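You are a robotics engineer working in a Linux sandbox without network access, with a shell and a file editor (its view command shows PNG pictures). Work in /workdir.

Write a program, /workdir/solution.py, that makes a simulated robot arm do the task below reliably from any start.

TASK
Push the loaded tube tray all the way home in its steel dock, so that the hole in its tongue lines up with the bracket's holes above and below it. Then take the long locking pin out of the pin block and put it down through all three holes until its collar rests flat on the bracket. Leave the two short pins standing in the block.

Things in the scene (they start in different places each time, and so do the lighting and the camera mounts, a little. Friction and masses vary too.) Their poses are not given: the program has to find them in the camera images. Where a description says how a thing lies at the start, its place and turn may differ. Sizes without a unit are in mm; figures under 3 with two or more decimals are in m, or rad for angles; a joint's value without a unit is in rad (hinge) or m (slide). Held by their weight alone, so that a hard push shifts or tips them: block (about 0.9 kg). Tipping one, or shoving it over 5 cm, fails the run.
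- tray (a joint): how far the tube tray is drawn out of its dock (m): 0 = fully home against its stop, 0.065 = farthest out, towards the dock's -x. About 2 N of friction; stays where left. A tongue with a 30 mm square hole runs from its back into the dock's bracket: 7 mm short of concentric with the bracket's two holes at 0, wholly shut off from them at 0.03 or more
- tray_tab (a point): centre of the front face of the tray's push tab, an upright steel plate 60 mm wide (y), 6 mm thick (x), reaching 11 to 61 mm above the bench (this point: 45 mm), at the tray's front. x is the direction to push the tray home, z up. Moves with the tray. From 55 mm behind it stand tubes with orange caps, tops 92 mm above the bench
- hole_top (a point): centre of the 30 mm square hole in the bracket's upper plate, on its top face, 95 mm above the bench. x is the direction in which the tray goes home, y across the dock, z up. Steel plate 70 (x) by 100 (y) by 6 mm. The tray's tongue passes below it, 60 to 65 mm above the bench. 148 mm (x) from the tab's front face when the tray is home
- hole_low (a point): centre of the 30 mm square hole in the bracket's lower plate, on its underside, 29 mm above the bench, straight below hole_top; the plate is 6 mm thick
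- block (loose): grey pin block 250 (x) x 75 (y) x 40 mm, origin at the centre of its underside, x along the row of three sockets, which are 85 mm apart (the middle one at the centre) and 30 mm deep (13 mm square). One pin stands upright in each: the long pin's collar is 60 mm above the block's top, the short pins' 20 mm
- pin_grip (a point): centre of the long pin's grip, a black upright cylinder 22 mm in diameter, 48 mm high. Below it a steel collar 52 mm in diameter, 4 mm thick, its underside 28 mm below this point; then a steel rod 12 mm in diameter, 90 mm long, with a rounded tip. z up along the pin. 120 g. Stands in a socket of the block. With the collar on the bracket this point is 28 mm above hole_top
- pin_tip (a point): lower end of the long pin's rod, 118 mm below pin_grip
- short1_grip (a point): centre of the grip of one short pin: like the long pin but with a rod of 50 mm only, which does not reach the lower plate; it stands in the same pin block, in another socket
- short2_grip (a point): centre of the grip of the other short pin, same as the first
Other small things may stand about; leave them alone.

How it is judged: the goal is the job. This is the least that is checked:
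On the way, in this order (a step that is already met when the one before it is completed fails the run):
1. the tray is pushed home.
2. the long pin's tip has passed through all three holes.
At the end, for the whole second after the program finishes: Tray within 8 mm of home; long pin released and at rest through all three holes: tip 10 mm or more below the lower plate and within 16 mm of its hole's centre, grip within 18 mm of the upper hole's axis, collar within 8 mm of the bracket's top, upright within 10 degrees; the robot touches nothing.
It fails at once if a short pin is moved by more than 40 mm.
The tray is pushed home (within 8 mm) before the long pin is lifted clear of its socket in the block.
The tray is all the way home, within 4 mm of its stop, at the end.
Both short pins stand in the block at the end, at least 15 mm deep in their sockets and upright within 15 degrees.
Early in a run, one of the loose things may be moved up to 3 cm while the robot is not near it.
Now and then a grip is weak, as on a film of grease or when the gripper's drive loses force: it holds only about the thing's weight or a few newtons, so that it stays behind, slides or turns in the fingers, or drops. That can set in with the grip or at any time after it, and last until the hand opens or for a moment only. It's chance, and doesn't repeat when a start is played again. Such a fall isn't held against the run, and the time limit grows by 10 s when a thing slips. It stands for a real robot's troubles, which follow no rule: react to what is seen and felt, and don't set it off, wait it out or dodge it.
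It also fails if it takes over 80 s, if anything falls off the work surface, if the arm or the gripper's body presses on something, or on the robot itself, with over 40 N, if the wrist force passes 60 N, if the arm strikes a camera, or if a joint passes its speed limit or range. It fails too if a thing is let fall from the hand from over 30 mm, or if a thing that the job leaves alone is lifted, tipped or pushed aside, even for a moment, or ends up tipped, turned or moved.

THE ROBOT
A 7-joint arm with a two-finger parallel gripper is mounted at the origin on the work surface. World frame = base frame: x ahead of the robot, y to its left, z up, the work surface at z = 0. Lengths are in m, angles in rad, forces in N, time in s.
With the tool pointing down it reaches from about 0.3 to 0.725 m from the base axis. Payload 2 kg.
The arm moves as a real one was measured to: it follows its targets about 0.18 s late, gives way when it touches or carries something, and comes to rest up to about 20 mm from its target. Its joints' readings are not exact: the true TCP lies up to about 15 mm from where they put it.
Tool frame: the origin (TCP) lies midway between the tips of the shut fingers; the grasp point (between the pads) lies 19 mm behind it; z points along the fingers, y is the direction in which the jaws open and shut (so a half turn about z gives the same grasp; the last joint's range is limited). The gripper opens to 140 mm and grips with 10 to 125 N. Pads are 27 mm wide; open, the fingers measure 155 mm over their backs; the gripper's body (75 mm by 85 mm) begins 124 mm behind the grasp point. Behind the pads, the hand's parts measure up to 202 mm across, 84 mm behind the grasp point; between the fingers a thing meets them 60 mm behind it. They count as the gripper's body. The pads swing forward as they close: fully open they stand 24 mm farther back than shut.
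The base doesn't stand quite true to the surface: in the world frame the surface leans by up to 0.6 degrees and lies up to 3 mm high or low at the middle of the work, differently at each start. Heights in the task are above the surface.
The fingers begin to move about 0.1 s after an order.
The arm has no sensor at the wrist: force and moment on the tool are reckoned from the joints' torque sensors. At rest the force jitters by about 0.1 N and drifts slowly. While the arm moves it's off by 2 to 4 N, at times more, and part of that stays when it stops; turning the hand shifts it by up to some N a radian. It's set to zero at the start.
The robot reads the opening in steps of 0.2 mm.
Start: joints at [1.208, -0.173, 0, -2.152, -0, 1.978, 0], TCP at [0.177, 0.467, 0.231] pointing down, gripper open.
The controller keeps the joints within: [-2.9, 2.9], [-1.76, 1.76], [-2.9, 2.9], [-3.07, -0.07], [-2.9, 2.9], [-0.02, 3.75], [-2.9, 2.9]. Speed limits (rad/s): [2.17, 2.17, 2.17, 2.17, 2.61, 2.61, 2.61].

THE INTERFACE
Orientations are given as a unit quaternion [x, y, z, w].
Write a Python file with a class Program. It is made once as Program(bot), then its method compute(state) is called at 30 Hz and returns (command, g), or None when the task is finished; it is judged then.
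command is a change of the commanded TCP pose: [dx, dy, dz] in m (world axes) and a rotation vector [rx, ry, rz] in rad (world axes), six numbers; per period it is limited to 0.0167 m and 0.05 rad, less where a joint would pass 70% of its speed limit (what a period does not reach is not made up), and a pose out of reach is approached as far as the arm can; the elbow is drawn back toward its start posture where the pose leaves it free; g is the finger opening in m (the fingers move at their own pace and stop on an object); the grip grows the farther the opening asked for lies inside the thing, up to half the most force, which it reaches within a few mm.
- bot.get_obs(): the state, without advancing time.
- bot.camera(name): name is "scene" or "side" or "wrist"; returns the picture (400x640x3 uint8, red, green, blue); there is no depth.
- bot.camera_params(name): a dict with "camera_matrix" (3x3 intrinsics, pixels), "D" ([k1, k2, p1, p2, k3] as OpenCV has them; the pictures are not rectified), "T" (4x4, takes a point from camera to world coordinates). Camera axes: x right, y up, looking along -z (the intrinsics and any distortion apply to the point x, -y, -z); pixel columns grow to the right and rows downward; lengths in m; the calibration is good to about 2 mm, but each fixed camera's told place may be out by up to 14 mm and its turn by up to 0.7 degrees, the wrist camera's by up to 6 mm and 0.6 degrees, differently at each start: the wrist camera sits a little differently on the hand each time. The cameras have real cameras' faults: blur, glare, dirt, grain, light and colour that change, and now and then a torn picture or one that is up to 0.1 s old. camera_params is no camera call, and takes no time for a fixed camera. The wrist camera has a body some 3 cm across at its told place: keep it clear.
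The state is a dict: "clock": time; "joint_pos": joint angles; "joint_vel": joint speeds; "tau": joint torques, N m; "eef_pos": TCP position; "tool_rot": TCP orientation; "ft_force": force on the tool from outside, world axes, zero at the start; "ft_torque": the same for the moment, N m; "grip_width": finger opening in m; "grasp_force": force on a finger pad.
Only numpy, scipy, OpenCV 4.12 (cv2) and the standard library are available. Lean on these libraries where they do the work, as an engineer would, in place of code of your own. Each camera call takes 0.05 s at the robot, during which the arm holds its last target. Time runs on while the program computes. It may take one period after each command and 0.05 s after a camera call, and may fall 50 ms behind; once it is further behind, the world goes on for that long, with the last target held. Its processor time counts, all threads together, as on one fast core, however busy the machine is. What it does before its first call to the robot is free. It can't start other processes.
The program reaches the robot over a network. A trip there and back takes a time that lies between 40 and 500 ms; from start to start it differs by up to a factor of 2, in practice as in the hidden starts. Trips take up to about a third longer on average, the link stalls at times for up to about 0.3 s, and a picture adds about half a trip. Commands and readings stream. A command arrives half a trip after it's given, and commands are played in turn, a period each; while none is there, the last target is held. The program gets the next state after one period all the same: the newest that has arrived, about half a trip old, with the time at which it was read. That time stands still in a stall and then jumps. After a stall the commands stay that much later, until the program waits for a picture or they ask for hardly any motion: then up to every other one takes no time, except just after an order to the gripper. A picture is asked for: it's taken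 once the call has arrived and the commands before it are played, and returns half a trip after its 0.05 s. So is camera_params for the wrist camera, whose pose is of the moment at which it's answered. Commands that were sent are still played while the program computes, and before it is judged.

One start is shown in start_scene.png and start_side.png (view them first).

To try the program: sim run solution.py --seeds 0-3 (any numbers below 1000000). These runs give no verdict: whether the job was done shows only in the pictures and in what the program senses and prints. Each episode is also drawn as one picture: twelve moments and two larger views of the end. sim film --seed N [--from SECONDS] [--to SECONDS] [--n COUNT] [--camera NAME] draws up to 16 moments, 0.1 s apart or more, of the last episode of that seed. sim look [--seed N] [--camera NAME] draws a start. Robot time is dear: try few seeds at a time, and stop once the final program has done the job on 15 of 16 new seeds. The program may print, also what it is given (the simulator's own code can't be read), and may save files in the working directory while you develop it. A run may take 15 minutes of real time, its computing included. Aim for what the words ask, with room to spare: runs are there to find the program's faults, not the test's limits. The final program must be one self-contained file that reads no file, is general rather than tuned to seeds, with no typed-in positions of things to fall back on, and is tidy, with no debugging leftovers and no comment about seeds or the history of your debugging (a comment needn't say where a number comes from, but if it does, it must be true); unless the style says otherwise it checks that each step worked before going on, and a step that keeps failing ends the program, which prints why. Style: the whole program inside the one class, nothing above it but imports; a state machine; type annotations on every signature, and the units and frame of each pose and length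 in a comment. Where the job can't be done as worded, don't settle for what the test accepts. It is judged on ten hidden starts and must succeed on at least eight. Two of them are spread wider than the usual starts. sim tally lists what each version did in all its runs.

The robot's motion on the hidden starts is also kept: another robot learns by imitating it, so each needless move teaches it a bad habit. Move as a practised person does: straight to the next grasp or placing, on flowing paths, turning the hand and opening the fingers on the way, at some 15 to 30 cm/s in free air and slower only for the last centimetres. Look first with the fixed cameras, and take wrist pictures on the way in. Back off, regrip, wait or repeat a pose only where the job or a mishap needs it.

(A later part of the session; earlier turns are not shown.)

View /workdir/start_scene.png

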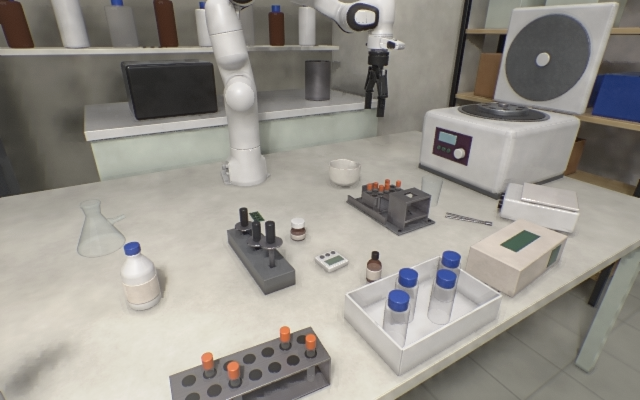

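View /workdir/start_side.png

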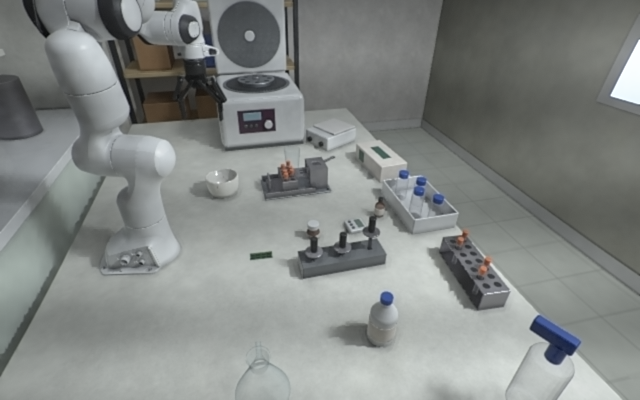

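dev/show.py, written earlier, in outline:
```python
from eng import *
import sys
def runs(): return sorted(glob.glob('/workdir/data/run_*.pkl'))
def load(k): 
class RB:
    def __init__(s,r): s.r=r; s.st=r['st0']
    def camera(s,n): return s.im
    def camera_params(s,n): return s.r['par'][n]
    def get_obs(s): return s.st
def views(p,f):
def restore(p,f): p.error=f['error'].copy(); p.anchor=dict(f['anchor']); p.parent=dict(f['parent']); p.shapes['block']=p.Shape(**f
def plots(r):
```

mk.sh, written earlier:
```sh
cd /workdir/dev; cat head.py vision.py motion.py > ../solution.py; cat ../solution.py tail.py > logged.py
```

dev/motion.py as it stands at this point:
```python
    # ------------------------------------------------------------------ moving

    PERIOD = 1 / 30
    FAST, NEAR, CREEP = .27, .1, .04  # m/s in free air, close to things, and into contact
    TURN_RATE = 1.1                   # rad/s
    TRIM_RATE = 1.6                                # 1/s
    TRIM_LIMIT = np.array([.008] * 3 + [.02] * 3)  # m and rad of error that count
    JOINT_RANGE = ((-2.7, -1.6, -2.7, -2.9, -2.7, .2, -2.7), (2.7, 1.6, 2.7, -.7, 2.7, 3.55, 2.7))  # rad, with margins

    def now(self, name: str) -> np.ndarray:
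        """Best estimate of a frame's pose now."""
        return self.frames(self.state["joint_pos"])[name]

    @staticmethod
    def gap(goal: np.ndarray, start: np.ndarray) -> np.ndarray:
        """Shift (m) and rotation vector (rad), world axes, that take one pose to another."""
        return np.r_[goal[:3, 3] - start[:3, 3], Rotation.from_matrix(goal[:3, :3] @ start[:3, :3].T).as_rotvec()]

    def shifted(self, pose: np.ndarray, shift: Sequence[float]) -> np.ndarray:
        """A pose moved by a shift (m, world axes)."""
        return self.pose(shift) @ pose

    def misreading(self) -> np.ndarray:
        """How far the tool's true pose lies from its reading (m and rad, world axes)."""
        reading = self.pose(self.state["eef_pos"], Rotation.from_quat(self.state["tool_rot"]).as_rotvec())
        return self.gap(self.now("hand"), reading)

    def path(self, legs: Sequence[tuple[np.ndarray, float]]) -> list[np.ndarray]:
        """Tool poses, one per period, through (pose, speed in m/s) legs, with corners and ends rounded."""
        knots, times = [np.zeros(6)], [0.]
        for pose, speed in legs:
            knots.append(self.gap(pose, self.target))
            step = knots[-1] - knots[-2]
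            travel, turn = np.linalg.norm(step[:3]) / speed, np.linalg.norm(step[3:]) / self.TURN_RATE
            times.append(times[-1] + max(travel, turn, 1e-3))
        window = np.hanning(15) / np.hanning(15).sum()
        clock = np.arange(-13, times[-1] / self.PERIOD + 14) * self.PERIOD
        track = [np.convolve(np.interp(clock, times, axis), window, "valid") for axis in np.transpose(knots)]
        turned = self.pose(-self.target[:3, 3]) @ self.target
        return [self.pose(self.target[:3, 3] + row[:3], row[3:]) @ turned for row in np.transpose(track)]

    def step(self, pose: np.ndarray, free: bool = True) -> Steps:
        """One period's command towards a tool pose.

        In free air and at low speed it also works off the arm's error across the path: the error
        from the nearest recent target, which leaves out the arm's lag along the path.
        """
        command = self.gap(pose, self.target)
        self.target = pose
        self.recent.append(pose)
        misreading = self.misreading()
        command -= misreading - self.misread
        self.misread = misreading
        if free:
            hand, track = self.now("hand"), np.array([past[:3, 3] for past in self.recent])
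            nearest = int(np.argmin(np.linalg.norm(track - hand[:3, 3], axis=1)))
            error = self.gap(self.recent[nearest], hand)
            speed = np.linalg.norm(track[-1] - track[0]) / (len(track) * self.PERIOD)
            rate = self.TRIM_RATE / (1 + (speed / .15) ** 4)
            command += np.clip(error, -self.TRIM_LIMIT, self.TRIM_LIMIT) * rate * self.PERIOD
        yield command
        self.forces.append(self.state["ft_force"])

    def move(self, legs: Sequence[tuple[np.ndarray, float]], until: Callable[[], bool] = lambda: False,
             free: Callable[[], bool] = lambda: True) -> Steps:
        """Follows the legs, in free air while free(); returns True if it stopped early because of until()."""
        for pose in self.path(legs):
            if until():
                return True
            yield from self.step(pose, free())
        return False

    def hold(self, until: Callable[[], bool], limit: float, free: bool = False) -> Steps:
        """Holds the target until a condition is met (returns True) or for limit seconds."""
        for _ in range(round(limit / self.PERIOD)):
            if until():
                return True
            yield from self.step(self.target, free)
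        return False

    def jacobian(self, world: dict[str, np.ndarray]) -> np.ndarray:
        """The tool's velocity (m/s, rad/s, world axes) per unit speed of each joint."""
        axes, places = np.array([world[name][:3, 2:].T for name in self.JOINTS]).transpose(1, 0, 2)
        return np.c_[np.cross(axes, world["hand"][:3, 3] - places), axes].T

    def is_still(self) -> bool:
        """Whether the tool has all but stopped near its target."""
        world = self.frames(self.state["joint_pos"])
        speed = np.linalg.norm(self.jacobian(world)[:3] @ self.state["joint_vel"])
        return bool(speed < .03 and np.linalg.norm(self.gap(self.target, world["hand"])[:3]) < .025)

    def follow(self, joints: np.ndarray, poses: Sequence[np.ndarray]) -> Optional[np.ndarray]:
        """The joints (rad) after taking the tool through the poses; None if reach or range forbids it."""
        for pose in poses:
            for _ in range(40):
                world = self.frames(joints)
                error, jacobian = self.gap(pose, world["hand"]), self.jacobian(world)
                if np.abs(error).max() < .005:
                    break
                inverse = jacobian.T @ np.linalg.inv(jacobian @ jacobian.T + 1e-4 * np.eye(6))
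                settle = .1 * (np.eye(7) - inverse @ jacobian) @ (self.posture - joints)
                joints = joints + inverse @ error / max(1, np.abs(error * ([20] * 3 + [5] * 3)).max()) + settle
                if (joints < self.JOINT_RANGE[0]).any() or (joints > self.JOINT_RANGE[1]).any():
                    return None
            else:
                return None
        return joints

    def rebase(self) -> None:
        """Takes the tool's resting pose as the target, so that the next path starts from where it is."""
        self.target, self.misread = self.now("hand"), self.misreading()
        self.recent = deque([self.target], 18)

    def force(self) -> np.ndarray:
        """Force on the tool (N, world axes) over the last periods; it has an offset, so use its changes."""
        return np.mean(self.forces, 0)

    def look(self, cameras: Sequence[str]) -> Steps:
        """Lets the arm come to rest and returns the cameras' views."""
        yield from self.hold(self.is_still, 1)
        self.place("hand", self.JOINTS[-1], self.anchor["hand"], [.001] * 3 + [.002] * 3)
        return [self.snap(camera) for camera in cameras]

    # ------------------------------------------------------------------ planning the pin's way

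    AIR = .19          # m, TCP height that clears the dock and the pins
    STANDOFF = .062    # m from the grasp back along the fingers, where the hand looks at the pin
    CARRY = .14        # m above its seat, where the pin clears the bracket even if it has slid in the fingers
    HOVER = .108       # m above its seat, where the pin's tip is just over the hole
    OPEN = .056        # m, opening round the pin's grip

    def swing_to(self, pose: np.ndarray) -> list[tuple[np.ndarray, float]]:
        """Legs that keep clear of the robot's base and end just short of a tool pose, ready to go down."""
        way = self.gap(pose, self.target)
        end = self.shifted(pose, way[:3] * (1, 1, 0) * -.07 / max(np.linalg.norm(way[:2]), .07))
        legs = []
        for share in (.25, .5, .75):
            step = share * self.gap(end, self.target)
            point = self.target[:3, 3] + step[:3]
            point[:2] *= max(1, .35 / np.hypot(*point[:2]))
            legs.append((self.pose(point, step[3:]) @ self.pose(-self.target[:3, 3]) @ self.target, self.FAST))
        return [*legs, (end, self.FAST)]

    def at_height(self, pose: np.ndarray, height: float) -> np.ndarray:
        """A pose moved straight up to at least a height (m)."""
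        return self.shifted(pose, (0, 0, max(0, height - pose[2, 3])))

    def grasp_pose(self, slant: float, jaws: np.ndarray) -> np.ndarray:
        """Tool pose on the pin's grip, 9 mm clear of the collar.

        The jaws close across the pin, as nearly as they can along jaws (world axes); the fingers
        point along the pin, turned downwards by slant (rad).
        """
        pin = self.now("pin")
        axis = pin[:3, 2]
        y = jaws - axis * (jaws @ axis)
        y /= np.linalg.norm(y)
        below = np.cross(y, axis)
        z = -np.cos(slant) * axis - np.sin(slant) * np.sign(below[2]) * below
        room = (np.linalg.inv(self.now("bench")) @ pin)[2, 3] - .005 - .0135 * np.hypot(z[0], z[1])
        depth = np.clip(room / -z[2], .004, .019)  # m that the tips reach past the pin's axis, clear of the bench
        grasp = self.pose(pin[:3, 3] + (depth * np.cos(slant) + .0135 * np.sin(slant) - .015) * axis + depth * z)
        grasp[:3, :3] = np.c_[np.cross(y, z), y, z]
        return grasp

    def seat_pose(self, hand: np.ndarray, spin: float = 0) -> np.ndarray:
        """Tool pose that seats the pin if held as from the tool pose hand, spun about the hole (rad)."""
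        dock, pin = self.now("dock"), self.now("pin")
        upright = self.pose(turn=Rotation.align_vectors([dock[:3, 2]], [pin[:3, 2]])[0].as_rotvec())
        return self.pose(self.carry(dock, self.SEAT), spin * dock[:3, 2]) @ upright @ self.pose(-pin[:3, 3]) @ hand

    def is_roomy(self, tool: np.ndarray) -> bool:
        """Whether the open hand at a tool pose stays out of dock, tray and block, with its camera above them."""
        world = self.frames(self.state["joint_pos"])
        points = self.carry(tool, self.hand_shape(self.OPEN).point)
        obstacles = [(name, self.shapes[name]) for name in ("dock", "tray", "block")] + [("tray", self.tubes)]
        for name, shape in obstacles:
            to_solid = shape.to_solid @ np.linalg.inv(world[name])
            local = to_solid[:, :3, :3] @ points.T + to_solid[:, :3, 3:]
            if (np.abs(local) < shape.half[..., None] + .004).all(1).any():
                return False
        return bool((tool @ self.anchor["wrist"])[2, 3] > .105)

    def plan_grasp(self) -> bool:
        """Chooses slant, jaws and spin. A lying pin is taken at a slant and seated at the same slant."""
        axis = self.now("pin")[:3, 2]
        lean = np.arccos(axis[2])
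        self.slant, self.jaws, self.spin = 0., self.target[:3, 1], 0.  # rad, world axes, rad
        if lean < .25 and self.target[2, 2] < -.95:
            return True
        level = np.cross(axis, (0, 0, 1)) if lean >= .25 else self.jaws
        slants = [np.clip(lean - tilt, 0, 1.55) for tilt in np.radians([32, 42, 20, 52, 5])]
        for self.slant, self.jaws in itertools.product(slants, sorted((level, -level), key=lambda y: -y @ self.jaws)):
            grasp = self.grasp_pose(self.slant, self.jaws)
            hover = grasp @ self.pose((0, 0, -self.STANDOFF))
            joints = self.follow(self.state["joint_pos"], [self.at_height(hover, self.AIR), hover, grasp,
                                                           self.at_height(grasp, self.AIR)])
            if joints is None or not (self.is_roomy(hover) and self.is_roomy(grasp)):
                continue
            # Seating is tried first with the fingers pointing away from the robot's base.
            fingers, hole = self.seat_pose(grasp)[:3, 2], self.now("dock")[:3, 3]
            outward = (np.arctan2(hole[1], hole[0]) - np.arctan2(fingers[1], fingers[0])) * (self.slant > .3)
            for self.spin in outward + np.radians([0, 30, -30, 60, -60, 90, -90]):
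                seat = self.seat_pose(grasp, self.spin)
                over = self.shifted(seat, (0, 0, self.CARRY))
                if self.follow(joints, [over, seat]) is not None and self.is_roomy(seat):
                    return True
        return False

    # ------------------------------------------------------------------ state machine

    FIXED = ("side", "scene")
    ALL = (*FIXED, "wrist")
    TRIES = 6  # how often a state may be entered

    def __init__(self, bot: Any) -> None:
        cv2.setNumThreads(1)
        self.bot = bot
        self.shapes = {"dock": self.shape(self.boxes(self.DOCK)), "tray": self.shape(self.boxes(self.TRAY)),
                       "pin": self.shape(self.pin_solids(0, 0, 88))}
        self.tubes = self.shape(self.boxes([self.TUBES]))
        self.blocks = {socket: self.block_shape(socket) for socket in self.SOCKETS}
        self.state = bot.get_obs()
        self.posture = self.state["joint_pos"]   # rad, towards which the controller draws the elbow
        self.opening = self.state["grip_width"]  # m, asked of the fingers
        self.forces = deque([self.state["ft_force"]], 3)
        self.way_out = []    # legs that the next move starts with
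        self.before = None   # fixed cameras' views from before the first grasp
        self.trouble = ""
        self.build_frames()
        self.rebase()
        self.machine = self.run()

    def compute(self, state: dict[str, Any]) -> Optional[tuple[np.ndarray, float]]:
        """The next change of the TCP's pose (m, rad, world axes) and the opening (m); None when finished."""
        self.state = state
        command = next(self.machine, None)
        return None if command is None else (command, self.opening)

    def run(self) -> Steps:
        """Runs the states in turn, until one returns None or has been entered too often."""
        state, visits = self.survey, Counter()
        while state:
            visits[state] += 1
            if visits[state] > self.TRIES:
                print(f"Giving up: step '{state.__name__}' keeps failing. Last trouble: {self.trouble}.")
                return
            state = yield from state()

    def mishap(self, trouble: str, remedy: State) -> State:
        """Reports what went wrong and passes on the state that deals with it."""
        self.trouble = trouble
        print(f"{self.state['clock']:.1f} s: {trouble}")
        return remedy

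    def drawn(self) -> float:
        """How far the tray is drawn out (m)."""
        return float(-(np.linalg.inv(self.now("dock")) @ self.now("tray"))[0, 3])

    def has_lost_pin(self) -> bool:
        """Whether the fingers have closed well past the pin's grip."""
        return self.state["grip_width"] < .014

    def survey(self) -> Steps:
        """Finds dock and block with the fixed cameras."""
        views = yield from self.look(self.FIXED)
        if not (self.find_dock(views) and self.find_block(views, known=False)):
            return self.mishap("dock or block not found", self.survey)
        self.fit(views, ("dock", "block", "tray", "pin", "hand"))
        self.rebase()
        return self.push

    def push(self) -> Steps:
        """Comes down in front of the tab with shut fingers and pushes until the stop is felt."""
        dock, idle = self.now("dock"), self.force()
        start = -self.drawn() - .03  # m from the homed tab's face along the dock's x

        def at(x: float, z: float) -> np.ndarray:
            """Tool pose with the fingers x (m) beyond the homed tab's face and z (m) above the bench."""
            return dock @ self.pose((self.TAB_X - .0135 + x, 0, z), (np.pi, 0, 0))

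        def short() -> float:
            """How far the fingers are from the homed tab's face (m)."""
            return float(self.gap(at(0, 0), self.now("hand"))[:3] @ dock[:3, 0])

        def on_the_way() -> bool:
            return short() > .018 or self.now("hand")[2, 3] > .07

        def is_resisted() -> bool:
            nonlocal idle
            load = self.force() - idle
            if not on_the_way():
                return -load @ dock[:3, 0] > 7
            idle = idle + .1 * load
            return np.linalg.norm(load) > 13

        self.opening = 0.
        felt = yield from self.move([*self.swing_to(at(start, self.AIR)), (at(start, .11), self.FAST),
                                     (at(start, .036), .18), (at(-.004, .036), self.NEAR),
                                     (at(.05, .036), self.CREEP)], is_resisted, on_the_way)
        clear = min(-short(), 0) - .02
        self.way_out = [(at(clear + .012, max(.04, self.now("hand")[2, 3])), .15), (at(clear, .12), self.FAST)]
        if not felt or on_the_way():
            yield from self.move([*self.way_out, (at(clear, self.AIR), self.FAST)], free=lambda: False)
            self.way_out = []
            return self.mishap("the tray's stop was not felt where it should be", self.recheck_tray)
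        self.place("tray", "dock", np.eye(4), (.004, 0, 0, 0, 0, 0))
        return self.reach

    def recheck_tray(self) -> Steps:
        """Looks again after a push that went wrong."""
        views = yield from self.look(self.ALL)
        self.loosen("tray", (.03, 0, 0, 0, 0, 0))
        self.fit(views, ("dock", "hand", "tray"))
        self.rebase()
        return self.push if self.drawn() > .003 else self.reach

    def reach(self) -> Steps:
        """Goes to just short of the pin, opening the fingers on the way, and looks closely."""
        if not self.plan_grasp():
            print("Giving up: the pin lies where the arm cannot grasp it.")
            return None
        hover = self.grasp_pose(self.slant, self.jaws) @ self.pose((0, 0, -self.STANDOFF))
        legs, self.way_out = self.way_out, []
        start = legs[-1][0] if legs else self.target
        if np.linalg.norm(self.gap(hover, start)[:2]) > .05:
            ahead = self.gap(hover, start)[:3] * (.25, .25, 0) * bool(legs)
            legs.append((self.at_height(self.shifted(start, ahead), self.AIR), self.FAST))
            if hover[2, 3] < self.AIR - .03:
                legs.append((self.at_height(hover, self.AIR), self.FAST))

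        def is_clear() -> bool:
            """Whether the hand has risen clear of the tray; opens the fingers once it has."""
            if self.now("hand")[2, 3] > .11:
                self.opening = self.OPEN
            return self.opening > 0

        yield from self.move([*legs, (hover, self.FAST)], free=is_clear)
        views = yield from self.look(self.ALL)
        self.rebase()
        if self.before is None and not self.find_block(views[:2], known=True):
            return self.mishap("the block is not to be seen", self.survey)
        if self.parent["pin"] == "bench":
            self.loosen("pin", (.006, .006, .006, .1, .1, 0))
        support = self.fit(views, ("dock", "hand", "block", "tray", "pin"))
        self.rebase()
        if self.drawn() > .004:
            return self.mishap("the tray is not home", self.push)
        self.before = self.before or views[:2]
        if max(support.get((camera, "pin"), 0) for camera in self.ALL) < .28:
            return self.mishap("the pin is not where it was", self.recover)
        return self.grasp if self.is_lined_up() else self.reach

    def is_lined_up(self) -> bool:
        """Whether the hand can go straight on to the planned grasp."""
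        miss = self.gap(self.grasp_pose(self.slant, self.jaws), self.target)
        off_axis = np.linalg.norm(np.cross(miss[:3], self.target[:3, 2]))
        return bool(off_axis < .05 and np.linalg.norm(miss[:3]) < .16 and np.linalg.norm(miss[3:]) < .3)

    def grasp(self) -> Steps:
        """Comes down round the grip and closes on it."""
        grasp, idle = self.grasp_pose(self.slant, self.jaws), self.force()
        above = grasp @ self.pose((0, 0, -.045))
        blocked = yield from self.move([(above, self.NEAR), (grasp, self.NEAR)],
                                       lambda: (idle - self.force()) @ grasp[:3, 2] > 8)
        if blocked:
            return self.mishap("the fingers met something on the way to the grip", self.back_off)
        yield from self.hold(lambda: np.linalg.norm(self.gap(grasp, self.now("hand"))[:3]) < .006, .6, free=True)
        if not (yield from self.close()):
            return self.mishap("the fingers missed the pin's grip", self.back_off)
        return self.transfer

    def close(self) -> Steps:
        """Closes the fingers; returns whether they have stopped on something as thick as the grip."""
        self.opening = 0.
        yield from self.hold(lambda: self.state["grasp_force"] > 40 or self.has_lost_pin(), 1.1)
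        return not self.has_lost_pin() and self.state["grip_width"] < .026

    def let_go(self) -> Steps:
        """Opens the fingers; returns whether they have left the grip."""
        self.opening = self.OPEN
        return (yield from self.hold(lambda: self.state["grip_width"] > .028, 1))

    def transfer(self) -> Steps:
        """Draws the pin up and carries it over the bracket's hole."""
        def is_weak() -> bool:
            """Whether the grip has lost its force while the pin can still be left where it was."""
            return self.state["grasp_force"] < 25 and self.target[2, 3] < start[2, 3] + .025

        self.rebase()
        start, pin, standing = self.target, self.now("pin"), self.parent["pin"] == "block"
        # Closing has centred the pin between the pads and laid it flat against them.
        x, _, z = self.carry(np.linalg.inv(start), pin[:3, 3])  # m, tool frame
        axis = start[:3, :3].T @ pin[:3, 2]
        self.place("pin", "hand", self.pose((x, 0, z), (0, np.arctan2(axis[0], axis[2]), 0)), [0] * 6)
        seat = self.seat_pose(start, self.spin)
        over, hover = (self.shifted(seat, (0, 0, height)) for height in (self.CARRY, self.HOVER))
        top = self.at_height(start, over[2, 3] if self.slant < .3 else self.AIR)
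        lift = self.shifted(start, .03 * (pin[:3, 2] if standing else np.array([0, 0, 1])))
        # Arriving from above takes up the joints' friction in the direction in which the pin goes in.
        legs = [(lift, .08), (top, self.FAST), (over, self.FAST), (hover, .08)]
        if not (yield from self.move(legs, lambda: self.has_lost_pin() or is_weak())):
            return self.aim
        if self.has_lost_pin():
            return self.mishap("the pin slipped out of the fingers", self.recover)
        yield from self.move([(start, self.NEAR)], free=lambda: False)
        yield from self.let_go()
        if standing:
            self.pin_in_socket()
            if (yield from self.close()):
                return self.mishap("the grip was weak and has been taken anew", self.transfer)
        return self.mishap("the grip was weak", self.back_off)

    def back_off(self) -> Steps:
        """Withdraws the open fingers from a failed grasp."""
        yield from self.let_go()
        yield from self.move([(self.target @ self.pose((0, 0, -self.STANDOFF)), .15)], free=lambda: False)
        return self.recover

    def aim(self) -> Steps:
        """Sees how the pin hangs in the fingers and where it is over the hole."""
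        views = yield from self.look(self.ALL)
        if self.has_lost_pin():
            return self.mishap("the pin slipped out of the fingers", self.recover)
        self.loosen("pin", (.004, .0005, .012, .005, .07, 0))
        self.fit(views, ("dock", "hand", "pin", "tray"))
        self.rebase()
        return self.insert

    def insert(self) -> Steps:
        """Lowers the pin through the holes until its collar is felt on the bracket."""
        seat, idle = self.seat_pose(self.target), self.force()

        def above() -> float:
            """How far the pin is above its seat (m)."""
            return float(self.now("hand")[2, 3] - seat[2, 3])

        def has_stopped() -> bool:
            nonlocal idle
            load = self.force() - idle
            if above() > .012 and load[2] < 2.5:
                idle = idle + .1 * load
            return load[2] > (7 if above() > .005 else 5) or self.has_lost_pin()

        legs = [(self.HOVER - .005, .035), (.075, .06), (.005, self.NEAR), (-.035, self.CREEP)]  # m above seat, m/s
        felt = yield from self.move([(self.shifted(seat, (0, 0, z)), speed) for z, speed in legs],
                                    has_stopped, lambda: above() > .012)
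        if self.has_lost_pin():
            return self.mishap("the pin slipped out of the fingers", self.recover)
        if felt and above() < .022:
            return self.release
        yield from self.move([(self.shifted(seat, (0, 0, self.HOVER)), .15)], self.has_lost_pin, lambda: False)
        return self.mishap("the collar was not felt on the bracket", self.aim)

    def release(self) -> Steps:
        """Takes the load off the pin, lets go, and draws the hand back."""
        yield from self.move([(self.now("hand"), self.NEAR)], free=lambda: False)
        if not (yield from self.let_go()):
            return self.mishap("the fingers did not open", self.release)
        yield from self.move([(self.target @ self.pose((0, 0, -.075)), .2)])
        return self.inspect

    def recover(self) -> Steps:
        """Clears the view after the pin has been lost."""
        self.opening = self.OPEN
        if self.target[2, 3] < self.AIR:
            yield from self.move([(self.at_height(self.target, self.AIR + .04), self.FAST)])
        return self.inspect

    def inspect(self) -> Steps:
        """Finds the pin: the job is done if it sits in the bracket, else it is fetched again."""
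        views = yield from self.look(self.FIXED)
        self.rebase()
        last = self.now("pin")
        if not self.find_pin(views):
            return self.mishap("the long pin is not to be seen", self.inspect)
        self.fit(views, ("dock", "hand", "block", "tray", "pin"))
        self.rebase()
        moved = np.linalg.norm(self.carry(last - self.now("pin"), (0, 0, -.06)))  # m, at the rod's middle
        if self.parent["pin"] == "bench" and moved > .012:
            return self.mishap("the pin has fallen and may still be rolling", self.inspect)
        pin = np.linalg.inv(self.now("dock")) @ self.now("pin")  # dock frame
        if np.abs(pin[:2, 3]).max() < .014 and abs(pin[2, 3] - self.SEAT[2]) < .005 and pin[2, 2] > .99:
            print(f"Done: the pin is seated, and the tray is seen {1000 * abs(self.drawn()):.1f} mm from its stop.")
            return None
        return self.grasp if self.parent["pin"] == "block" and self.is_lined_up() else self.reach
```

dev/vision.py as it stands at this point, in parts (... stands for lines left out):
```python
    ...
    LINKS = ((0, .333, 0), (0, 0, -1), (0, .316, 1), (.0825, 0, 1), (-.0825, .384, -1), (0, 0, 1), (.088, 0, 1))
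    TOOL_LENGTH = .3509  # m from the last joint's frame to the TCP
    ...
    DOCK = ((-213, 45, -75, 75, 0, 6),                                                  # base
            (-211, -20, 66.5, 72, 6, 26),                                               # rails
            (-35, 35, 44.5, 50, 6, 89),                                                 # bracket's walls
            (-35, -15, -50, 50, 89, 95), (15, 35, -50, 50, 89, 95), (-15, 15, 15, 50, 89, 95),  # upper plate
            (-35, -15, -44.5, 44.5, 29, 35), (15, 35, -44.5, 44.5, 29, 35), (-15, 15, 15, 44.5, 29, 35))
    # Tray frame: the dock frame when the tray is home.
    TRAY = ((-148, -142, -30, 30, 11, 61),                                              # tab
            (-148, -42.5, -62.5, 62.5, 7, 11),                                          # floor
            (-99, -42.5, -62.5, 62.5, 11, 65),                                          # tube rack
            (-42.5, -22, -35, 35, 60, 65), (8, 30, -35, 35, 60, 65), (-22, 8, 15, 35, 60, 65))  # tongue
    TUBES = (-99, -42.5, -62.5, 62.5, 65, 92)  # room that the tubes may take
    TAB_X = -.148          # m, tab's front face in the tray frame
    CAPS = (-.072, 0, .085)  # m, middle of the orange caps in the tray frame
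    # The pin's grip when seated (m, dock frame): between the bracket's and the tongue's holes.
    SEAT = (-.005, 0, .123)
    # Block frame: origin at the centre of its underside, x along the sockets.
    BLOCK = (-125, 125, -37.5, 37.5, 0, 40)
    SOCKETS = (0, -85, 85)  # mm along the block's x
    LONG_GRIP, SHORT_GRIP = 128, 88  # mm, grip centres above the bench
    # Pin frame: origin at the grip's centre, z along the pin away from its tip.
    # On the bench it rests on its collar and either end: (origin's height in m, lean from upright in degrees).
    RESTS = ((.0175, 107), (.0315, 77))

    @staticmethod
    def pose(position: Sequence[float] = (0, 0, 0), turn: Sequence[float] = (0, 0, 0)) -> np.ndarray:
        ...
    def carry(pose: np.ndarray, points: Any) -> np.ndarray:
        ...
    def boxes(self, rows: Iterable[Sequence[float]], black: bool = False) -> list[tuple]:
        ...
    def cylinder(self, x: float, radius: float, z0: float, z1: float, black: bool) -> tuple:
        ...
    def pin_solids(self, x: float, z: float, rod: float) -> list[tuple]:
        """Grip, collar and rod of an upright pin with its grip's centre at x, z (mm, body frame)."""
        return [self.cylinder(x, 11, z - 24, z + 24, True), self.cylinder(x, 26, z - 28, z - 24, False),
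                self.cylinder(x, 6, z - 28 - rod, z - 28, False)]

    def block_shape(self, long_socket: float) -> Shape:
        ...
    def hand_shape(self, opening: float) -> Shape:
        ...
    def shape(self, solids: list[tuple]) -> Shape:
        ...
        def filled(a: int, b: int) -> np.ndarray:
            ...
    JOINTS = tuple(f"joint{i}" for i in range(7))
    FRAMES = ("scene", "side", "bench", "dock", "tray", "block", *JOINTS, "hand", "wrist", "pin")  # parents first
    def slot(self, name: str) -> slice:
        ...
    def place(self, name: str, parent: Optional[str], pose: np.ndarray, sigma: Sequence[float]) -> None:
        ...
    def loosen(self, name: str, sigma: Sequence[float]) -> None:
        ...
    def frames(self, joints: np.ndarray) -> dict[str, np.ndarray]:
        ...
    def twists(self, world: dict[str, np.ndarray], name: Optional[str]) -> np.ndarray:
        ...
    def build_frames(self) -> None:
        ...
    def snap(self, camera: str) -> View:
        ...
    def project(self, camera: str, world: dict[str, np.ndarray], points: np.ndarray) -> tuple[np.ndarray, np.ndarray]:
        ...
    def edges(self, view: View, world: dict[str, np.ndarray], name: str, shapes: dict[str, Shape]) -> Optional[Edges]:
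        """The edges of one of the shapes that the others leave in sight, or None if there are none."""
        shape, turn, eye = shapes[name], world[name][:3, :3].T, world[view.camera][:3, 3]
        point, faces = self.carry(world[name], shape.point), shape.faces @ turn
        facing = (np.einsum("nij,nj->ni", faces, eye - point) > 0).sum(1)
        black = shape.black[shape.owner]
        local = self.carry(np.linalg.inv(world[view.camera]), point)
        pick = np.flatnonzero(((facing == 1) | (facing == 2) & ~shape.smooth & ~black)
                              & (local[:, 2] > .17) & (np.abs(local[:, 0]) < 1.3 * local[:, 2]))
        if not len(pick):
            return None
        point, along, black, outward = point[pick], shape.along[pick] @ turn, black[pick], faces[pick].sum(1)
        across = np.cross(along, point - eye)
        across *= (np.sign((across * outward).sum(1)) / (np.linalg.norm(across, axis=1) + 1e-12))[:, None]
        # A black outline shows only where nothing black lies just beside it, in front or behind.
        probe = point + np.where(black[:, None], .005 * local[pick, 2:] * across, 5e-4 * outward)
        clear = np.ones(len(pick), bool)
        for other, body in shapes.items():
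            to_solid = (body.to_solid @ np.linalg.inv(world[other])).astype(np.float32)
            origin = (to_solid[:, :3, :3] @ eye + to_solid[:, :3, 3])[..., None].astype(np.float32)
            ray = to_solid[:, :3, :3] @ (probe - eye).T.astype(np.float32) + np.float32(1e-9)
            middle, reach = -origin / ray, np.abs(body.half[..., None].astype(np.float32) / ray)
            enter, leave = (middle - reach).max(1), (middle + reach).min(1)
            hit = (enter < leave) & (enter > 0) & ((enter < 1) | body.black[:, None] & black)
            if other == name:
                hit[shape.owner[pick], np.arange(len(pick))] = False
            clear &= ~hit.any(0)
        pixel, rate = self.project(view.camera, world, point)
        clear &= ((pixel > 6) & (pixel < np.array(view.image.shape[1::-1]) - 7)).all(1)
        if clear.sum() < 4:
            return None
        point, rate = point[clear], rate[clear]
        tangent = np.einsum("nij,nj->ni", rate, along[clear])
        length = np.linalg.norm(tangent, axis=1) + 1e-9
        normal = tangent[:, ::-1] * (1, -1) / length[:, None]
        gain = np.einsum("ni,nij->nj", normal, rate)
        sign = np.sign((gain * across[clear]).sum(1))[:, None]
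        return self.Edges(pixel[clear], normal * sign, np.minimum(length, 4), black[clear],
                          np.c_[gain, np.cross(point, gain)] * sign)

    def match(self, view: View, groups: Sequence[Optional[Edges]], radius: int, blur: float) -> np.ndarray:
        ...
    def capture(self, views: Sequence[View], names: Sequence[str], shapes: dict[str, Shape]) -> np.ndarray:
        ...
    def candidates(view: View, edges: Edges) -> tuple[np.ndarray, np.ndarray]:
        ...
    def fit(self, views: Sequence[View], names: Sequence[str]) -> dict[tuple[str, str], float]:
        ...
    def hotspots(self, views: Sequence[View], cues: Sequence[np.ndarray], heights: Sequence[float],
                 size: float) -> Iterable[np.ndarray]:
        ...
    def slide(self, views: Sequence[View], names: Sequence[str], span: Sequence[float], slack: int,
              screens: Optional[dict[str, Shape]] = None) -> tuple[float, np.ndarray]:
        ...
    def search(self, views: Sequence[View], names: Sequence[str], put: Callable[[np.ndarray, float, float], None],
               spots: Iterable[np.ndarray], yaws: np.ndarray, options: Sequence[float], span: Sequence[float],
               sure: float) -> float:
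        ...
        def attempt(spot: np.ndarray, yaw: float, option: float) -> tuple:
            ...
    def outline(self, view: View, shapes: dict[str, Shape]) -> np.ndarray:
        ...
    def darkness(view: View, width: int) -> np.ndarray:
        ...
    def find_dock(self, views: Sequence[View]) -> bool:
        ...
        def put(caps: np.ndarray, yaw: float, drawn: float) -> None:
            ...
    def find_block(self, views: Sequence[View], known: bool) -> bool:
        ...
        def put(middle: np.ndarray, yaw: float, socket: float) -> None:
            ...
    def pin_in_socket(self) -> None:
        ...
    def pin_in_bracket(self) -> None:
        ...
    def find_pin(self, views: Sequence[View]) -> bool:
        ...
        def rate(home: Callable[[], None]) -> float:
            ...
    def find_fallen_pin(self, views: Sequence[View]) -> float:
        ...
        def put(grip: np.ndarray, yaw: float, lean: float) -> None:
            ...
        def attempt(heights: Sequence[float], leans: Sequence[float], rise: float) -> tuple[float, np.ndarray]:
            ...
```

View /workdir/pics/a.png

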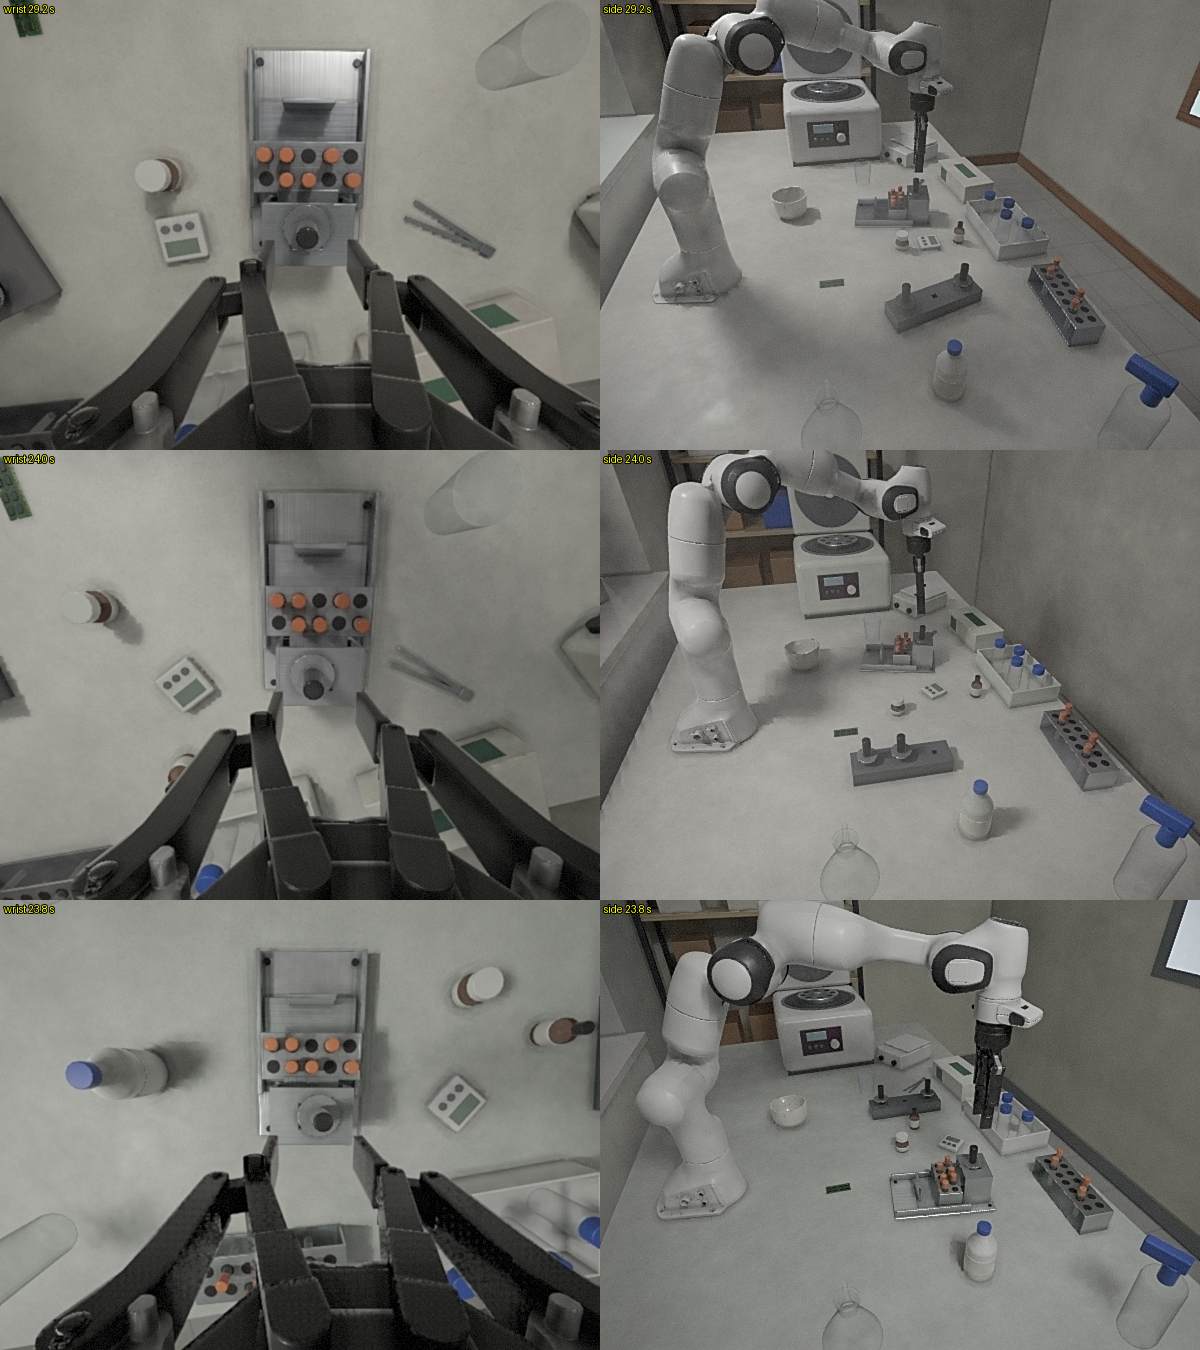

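```bash
cd /workdir/dev; python3 - <<'E'
s=open('motion.py').read()
def rep(a,b):
    global s
    assert s.count(a)==1,a
    s=s.replace(a,b)
rep('''        clear = min(-short(), 0) - .02
        self.way_out = [(at(clear + .012, max(.04, self.now("hand")[2, 3])), .15), (at(clear, .12), self.FAST)]
        if not felt or on_the_way():
            yield from self.move([*self.way_out, (at(clear, self.AIR), self.FAST)], free=lambda: False)
            self.way_out = []
            return self.mishap("the tray's stop was not felt where it should be", self.recheck_tray)
''','''        clear = self.shifted(self.now("hand"), -.012 * dock[:3, 0] + (0, 0, .005))
        if not felt or on_the_way():
            yield from self.move([(clear, .15), (self.at_height(clear, self.AIR), self.FAST)], free=lambda: False)
            return self.mishap("the tray's stop was not felt where it should be", self.recheck_tray)
        self.way_out = [(clear, .15), (self.shifted(clear, -.008 * dock[:3, 0] + (0, 0, .08)), self.FAST)]
''')
rep("start[2, 3] + .025","start[2, 3] + .032")
rep('''        if self.has_lost_pin():
            return self.mishap("the pin slipped out of the fingers", self.recover)
        yield from self.move([(start, self.NEAR)], free=lambda: False)
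''','''        if (yield from self.move([(start, self.NEAR)], self.has_lost_pin, lambda: False)):
            return self.mishap("the pin slipped out of the fingers", self.recover)
''')
rep("[(above, self.NEAR), (grasp","[(above, .16), (grasp")
rep('''        self.fit(views, ("dock", "hand", "block", "tray", "pin"))
        self.rebase()
        moved''','''        self.loosen("tray", (.003, 0, 0, 0, 0, 0))
        self.fit(views, ("dock", "hand", "block", "tray", "pin"))
        self.rebase()
        moved''')
rep('''self.shape(self.pin_solids(0, 0, 88))}''','''self.shape(self.pin_solids(0, 0, 88))}  # mm of rod, short of its rounded end''')
rep('''    FAST, NEAR, CREEP = .27, .1, .04  # m/s in free air, close to things, and into contact
    TURN_RATE = 1.1                   # rad/s
    TRIM_RATE = 1.6                                # 1/s
''','''    FAST, NEAR, CREEP = .27, .1, .04               # m/s in free air, close to things, and into contact
    TURN_RATE = 1.1                                # rad/s
    TRIM_RATE = 1.6                                # 1/s at which the arm's error is worked off
''')
rep('''        def on_the_way() -> bool:
''','''        def on_the_way() -> bool:
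            """Whether the fingers are still well away from where the stop is due."""
''')
rep('''        def is_resisted() -> bool:
''','''        def is_resisted() -> bool:
            """Whether the stop, or something in the way, is felt; follows the force's offset on the way."""
''')
rep('''        def has_stopped() -> bool:
''','''        def has_stopped() -> bool:
            """Whether the pin has landed or is lost; follows the force's offset on the way."""
''')
rep('''        start = legs[-1][0] if legs else self.target
''','''        start = legs[-1][0] if legs else self.target  # tool pose from which the way over begins
''')
open('motion.py','w').write(s)
s=open('vision.py').read()
rep('''    TUBES = (-99, -42.5, -62.5, 62.5, 65, 92)  # room that the tubes may take
    TAB_X = -.148          # m, tab's front face in the tray frame
    CAPS = (-.072, 0, .085)  # m,''','''    TUBES = (-99, -42.5, -62.5, 62.5, 65, 92)  # room that the tubes may take
    TAB_X = -.148                              # m, tab's front face in the tray frame
    CAPS = (-.072, 0, .085)                    # m,''')
rep('''    SOCKETS = (0, -85, 85)  # mm''','''    SOCKETS = (0, -85, 85)           # mm''')
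rep('''Grip, collar and rod of an upright pin with its grip's centre at x, z (mm, body frame).''','''An upright pin with its grip's centre at x, z and a length rod of its rod showing (mm, body frame).''')
rep('''        # A black outline shows only''','''        # Rays from the camera are tested against every solid's box.
        # A black outline shows only''')
open('vision.py','w').write(s)
E
sh mk.sh; cat > t7.py <<'E'
from show import *
from multiprocessing import Pool
def degrade(im,rng,k):
    f=im.astype(np.float32)
    if k==1: f=cv2.GaussianBlur(f,(0,0),.9)*.6+40+rng.normal(0,4,f.shape)
    if k==2:
        y=rng.integers(170,290); f[y:]=np.roll(f[y:],rng.choice([-8,-4,4,8]),1)
    return np.clip(f,0,255).astype(np.uint8)
def job(a):
    d,k,i=a; rng=np.random.default_rng(i); p0,V=start(d); w0=p0.frames(V[0].joints); out=''
    if k==0:
        sc=[]
        for s_ in p0.SOCKETS:
            q=p0.shapes['block']; p0.shapes['block']=p0.blocks[s_]; p0.place('pin','block',p0.pose((s_/1e3,0,.128)),[0]*6); sc.append(p0.slide(V,('block','pin'),(.01,.01,0),4)[0])
        sc.sort(); a=rng.uniform(0,6.3); p0.anchor['block']=p0.anchor['block']@p0.pose((.03*np.cos(a),.03*np.sin(a),0),(0,0,rng.uniform(-.2,.2)))
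        p0.find_block(V,True); p0.fit(V,('dock','hand','block','tray','pin'))
        return sc[2]-sc[1],1e3*np.linalg.norm(p0.now('pin')[:3,3]-w0['pin'][:3,3])
    e=dict(d)
    for n in(('scene','side') if k==1 else [('scene','side')[i%2]]): e[n]=degrade(d[n],rng,k)
    p,V=start(e); w=p.frames(V[0].joints)
    return [1e3*np.linalg.norm((w[n]-w['hand']-w0[n]+w0['hand'])[:3,3]) for n in('tray','pin')]+list(p.sc)
D=caps(); seen={round(d['scene_p']['T'][0,3],5) for d in D}
for fn in runs():
    r=pickle.load(open(fn,'rb')); t=round(r['par']['scene']['T'][0,3],5)
    if t in seen: continue
    seen.add(t); D.append({'st':r['st0'],**{n+'_p':v for n,v in r['par'].items()},**{x[0]:x[1] for x in r['pics'][:2]}})
with Pool(4) as P:
    for k in range(3):
        o=np.array(P.map(job,[(d,k,i) for i,d in enumerate(D)])); print(k,len(o))
        for c in o.T: print('  ',np.sort(c).round(2)[[0,1,2,len(c)//2,-4,-3,-2,-1]])
E
export OMP_NUM_THREADS=1 OPENBLAS_NUM_THREADS=1; python3 t7.py
```

```text
0 36
   [0.15 0.15 0.15 0.19 0.21 0.21 0.23 0.23]
   [0.29 0.34 0.34 0.72 1.01 1.03 1.05 1.16]
1 36
   [0.54 0.58 0.77 1.46 3.82 4.26 5.65 7.49]
   [0.26 0.33 0.33 1.04 1.99 2.1  2.2  2.83]
   [0.22 0.23 0.23 0.28 0.31 0.31 0.32 0.32]
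   [0.29 0.31 0.31 0.37 0.41 0.43 0.43 0.45]
2 36
   [ 0.    0.    0.07  2.59 16.09 16.89 16.96 17.65]
   [ 0.    0.    0.05  0.77 16.2  21.86 23.36 24.81]
   [0.27 0.3  0.32 0.37 0.41 0.42 0.43 0.45]
   [0.35 0.36 0.38 0.41 0.49 0.5  0.52 0.53]
```

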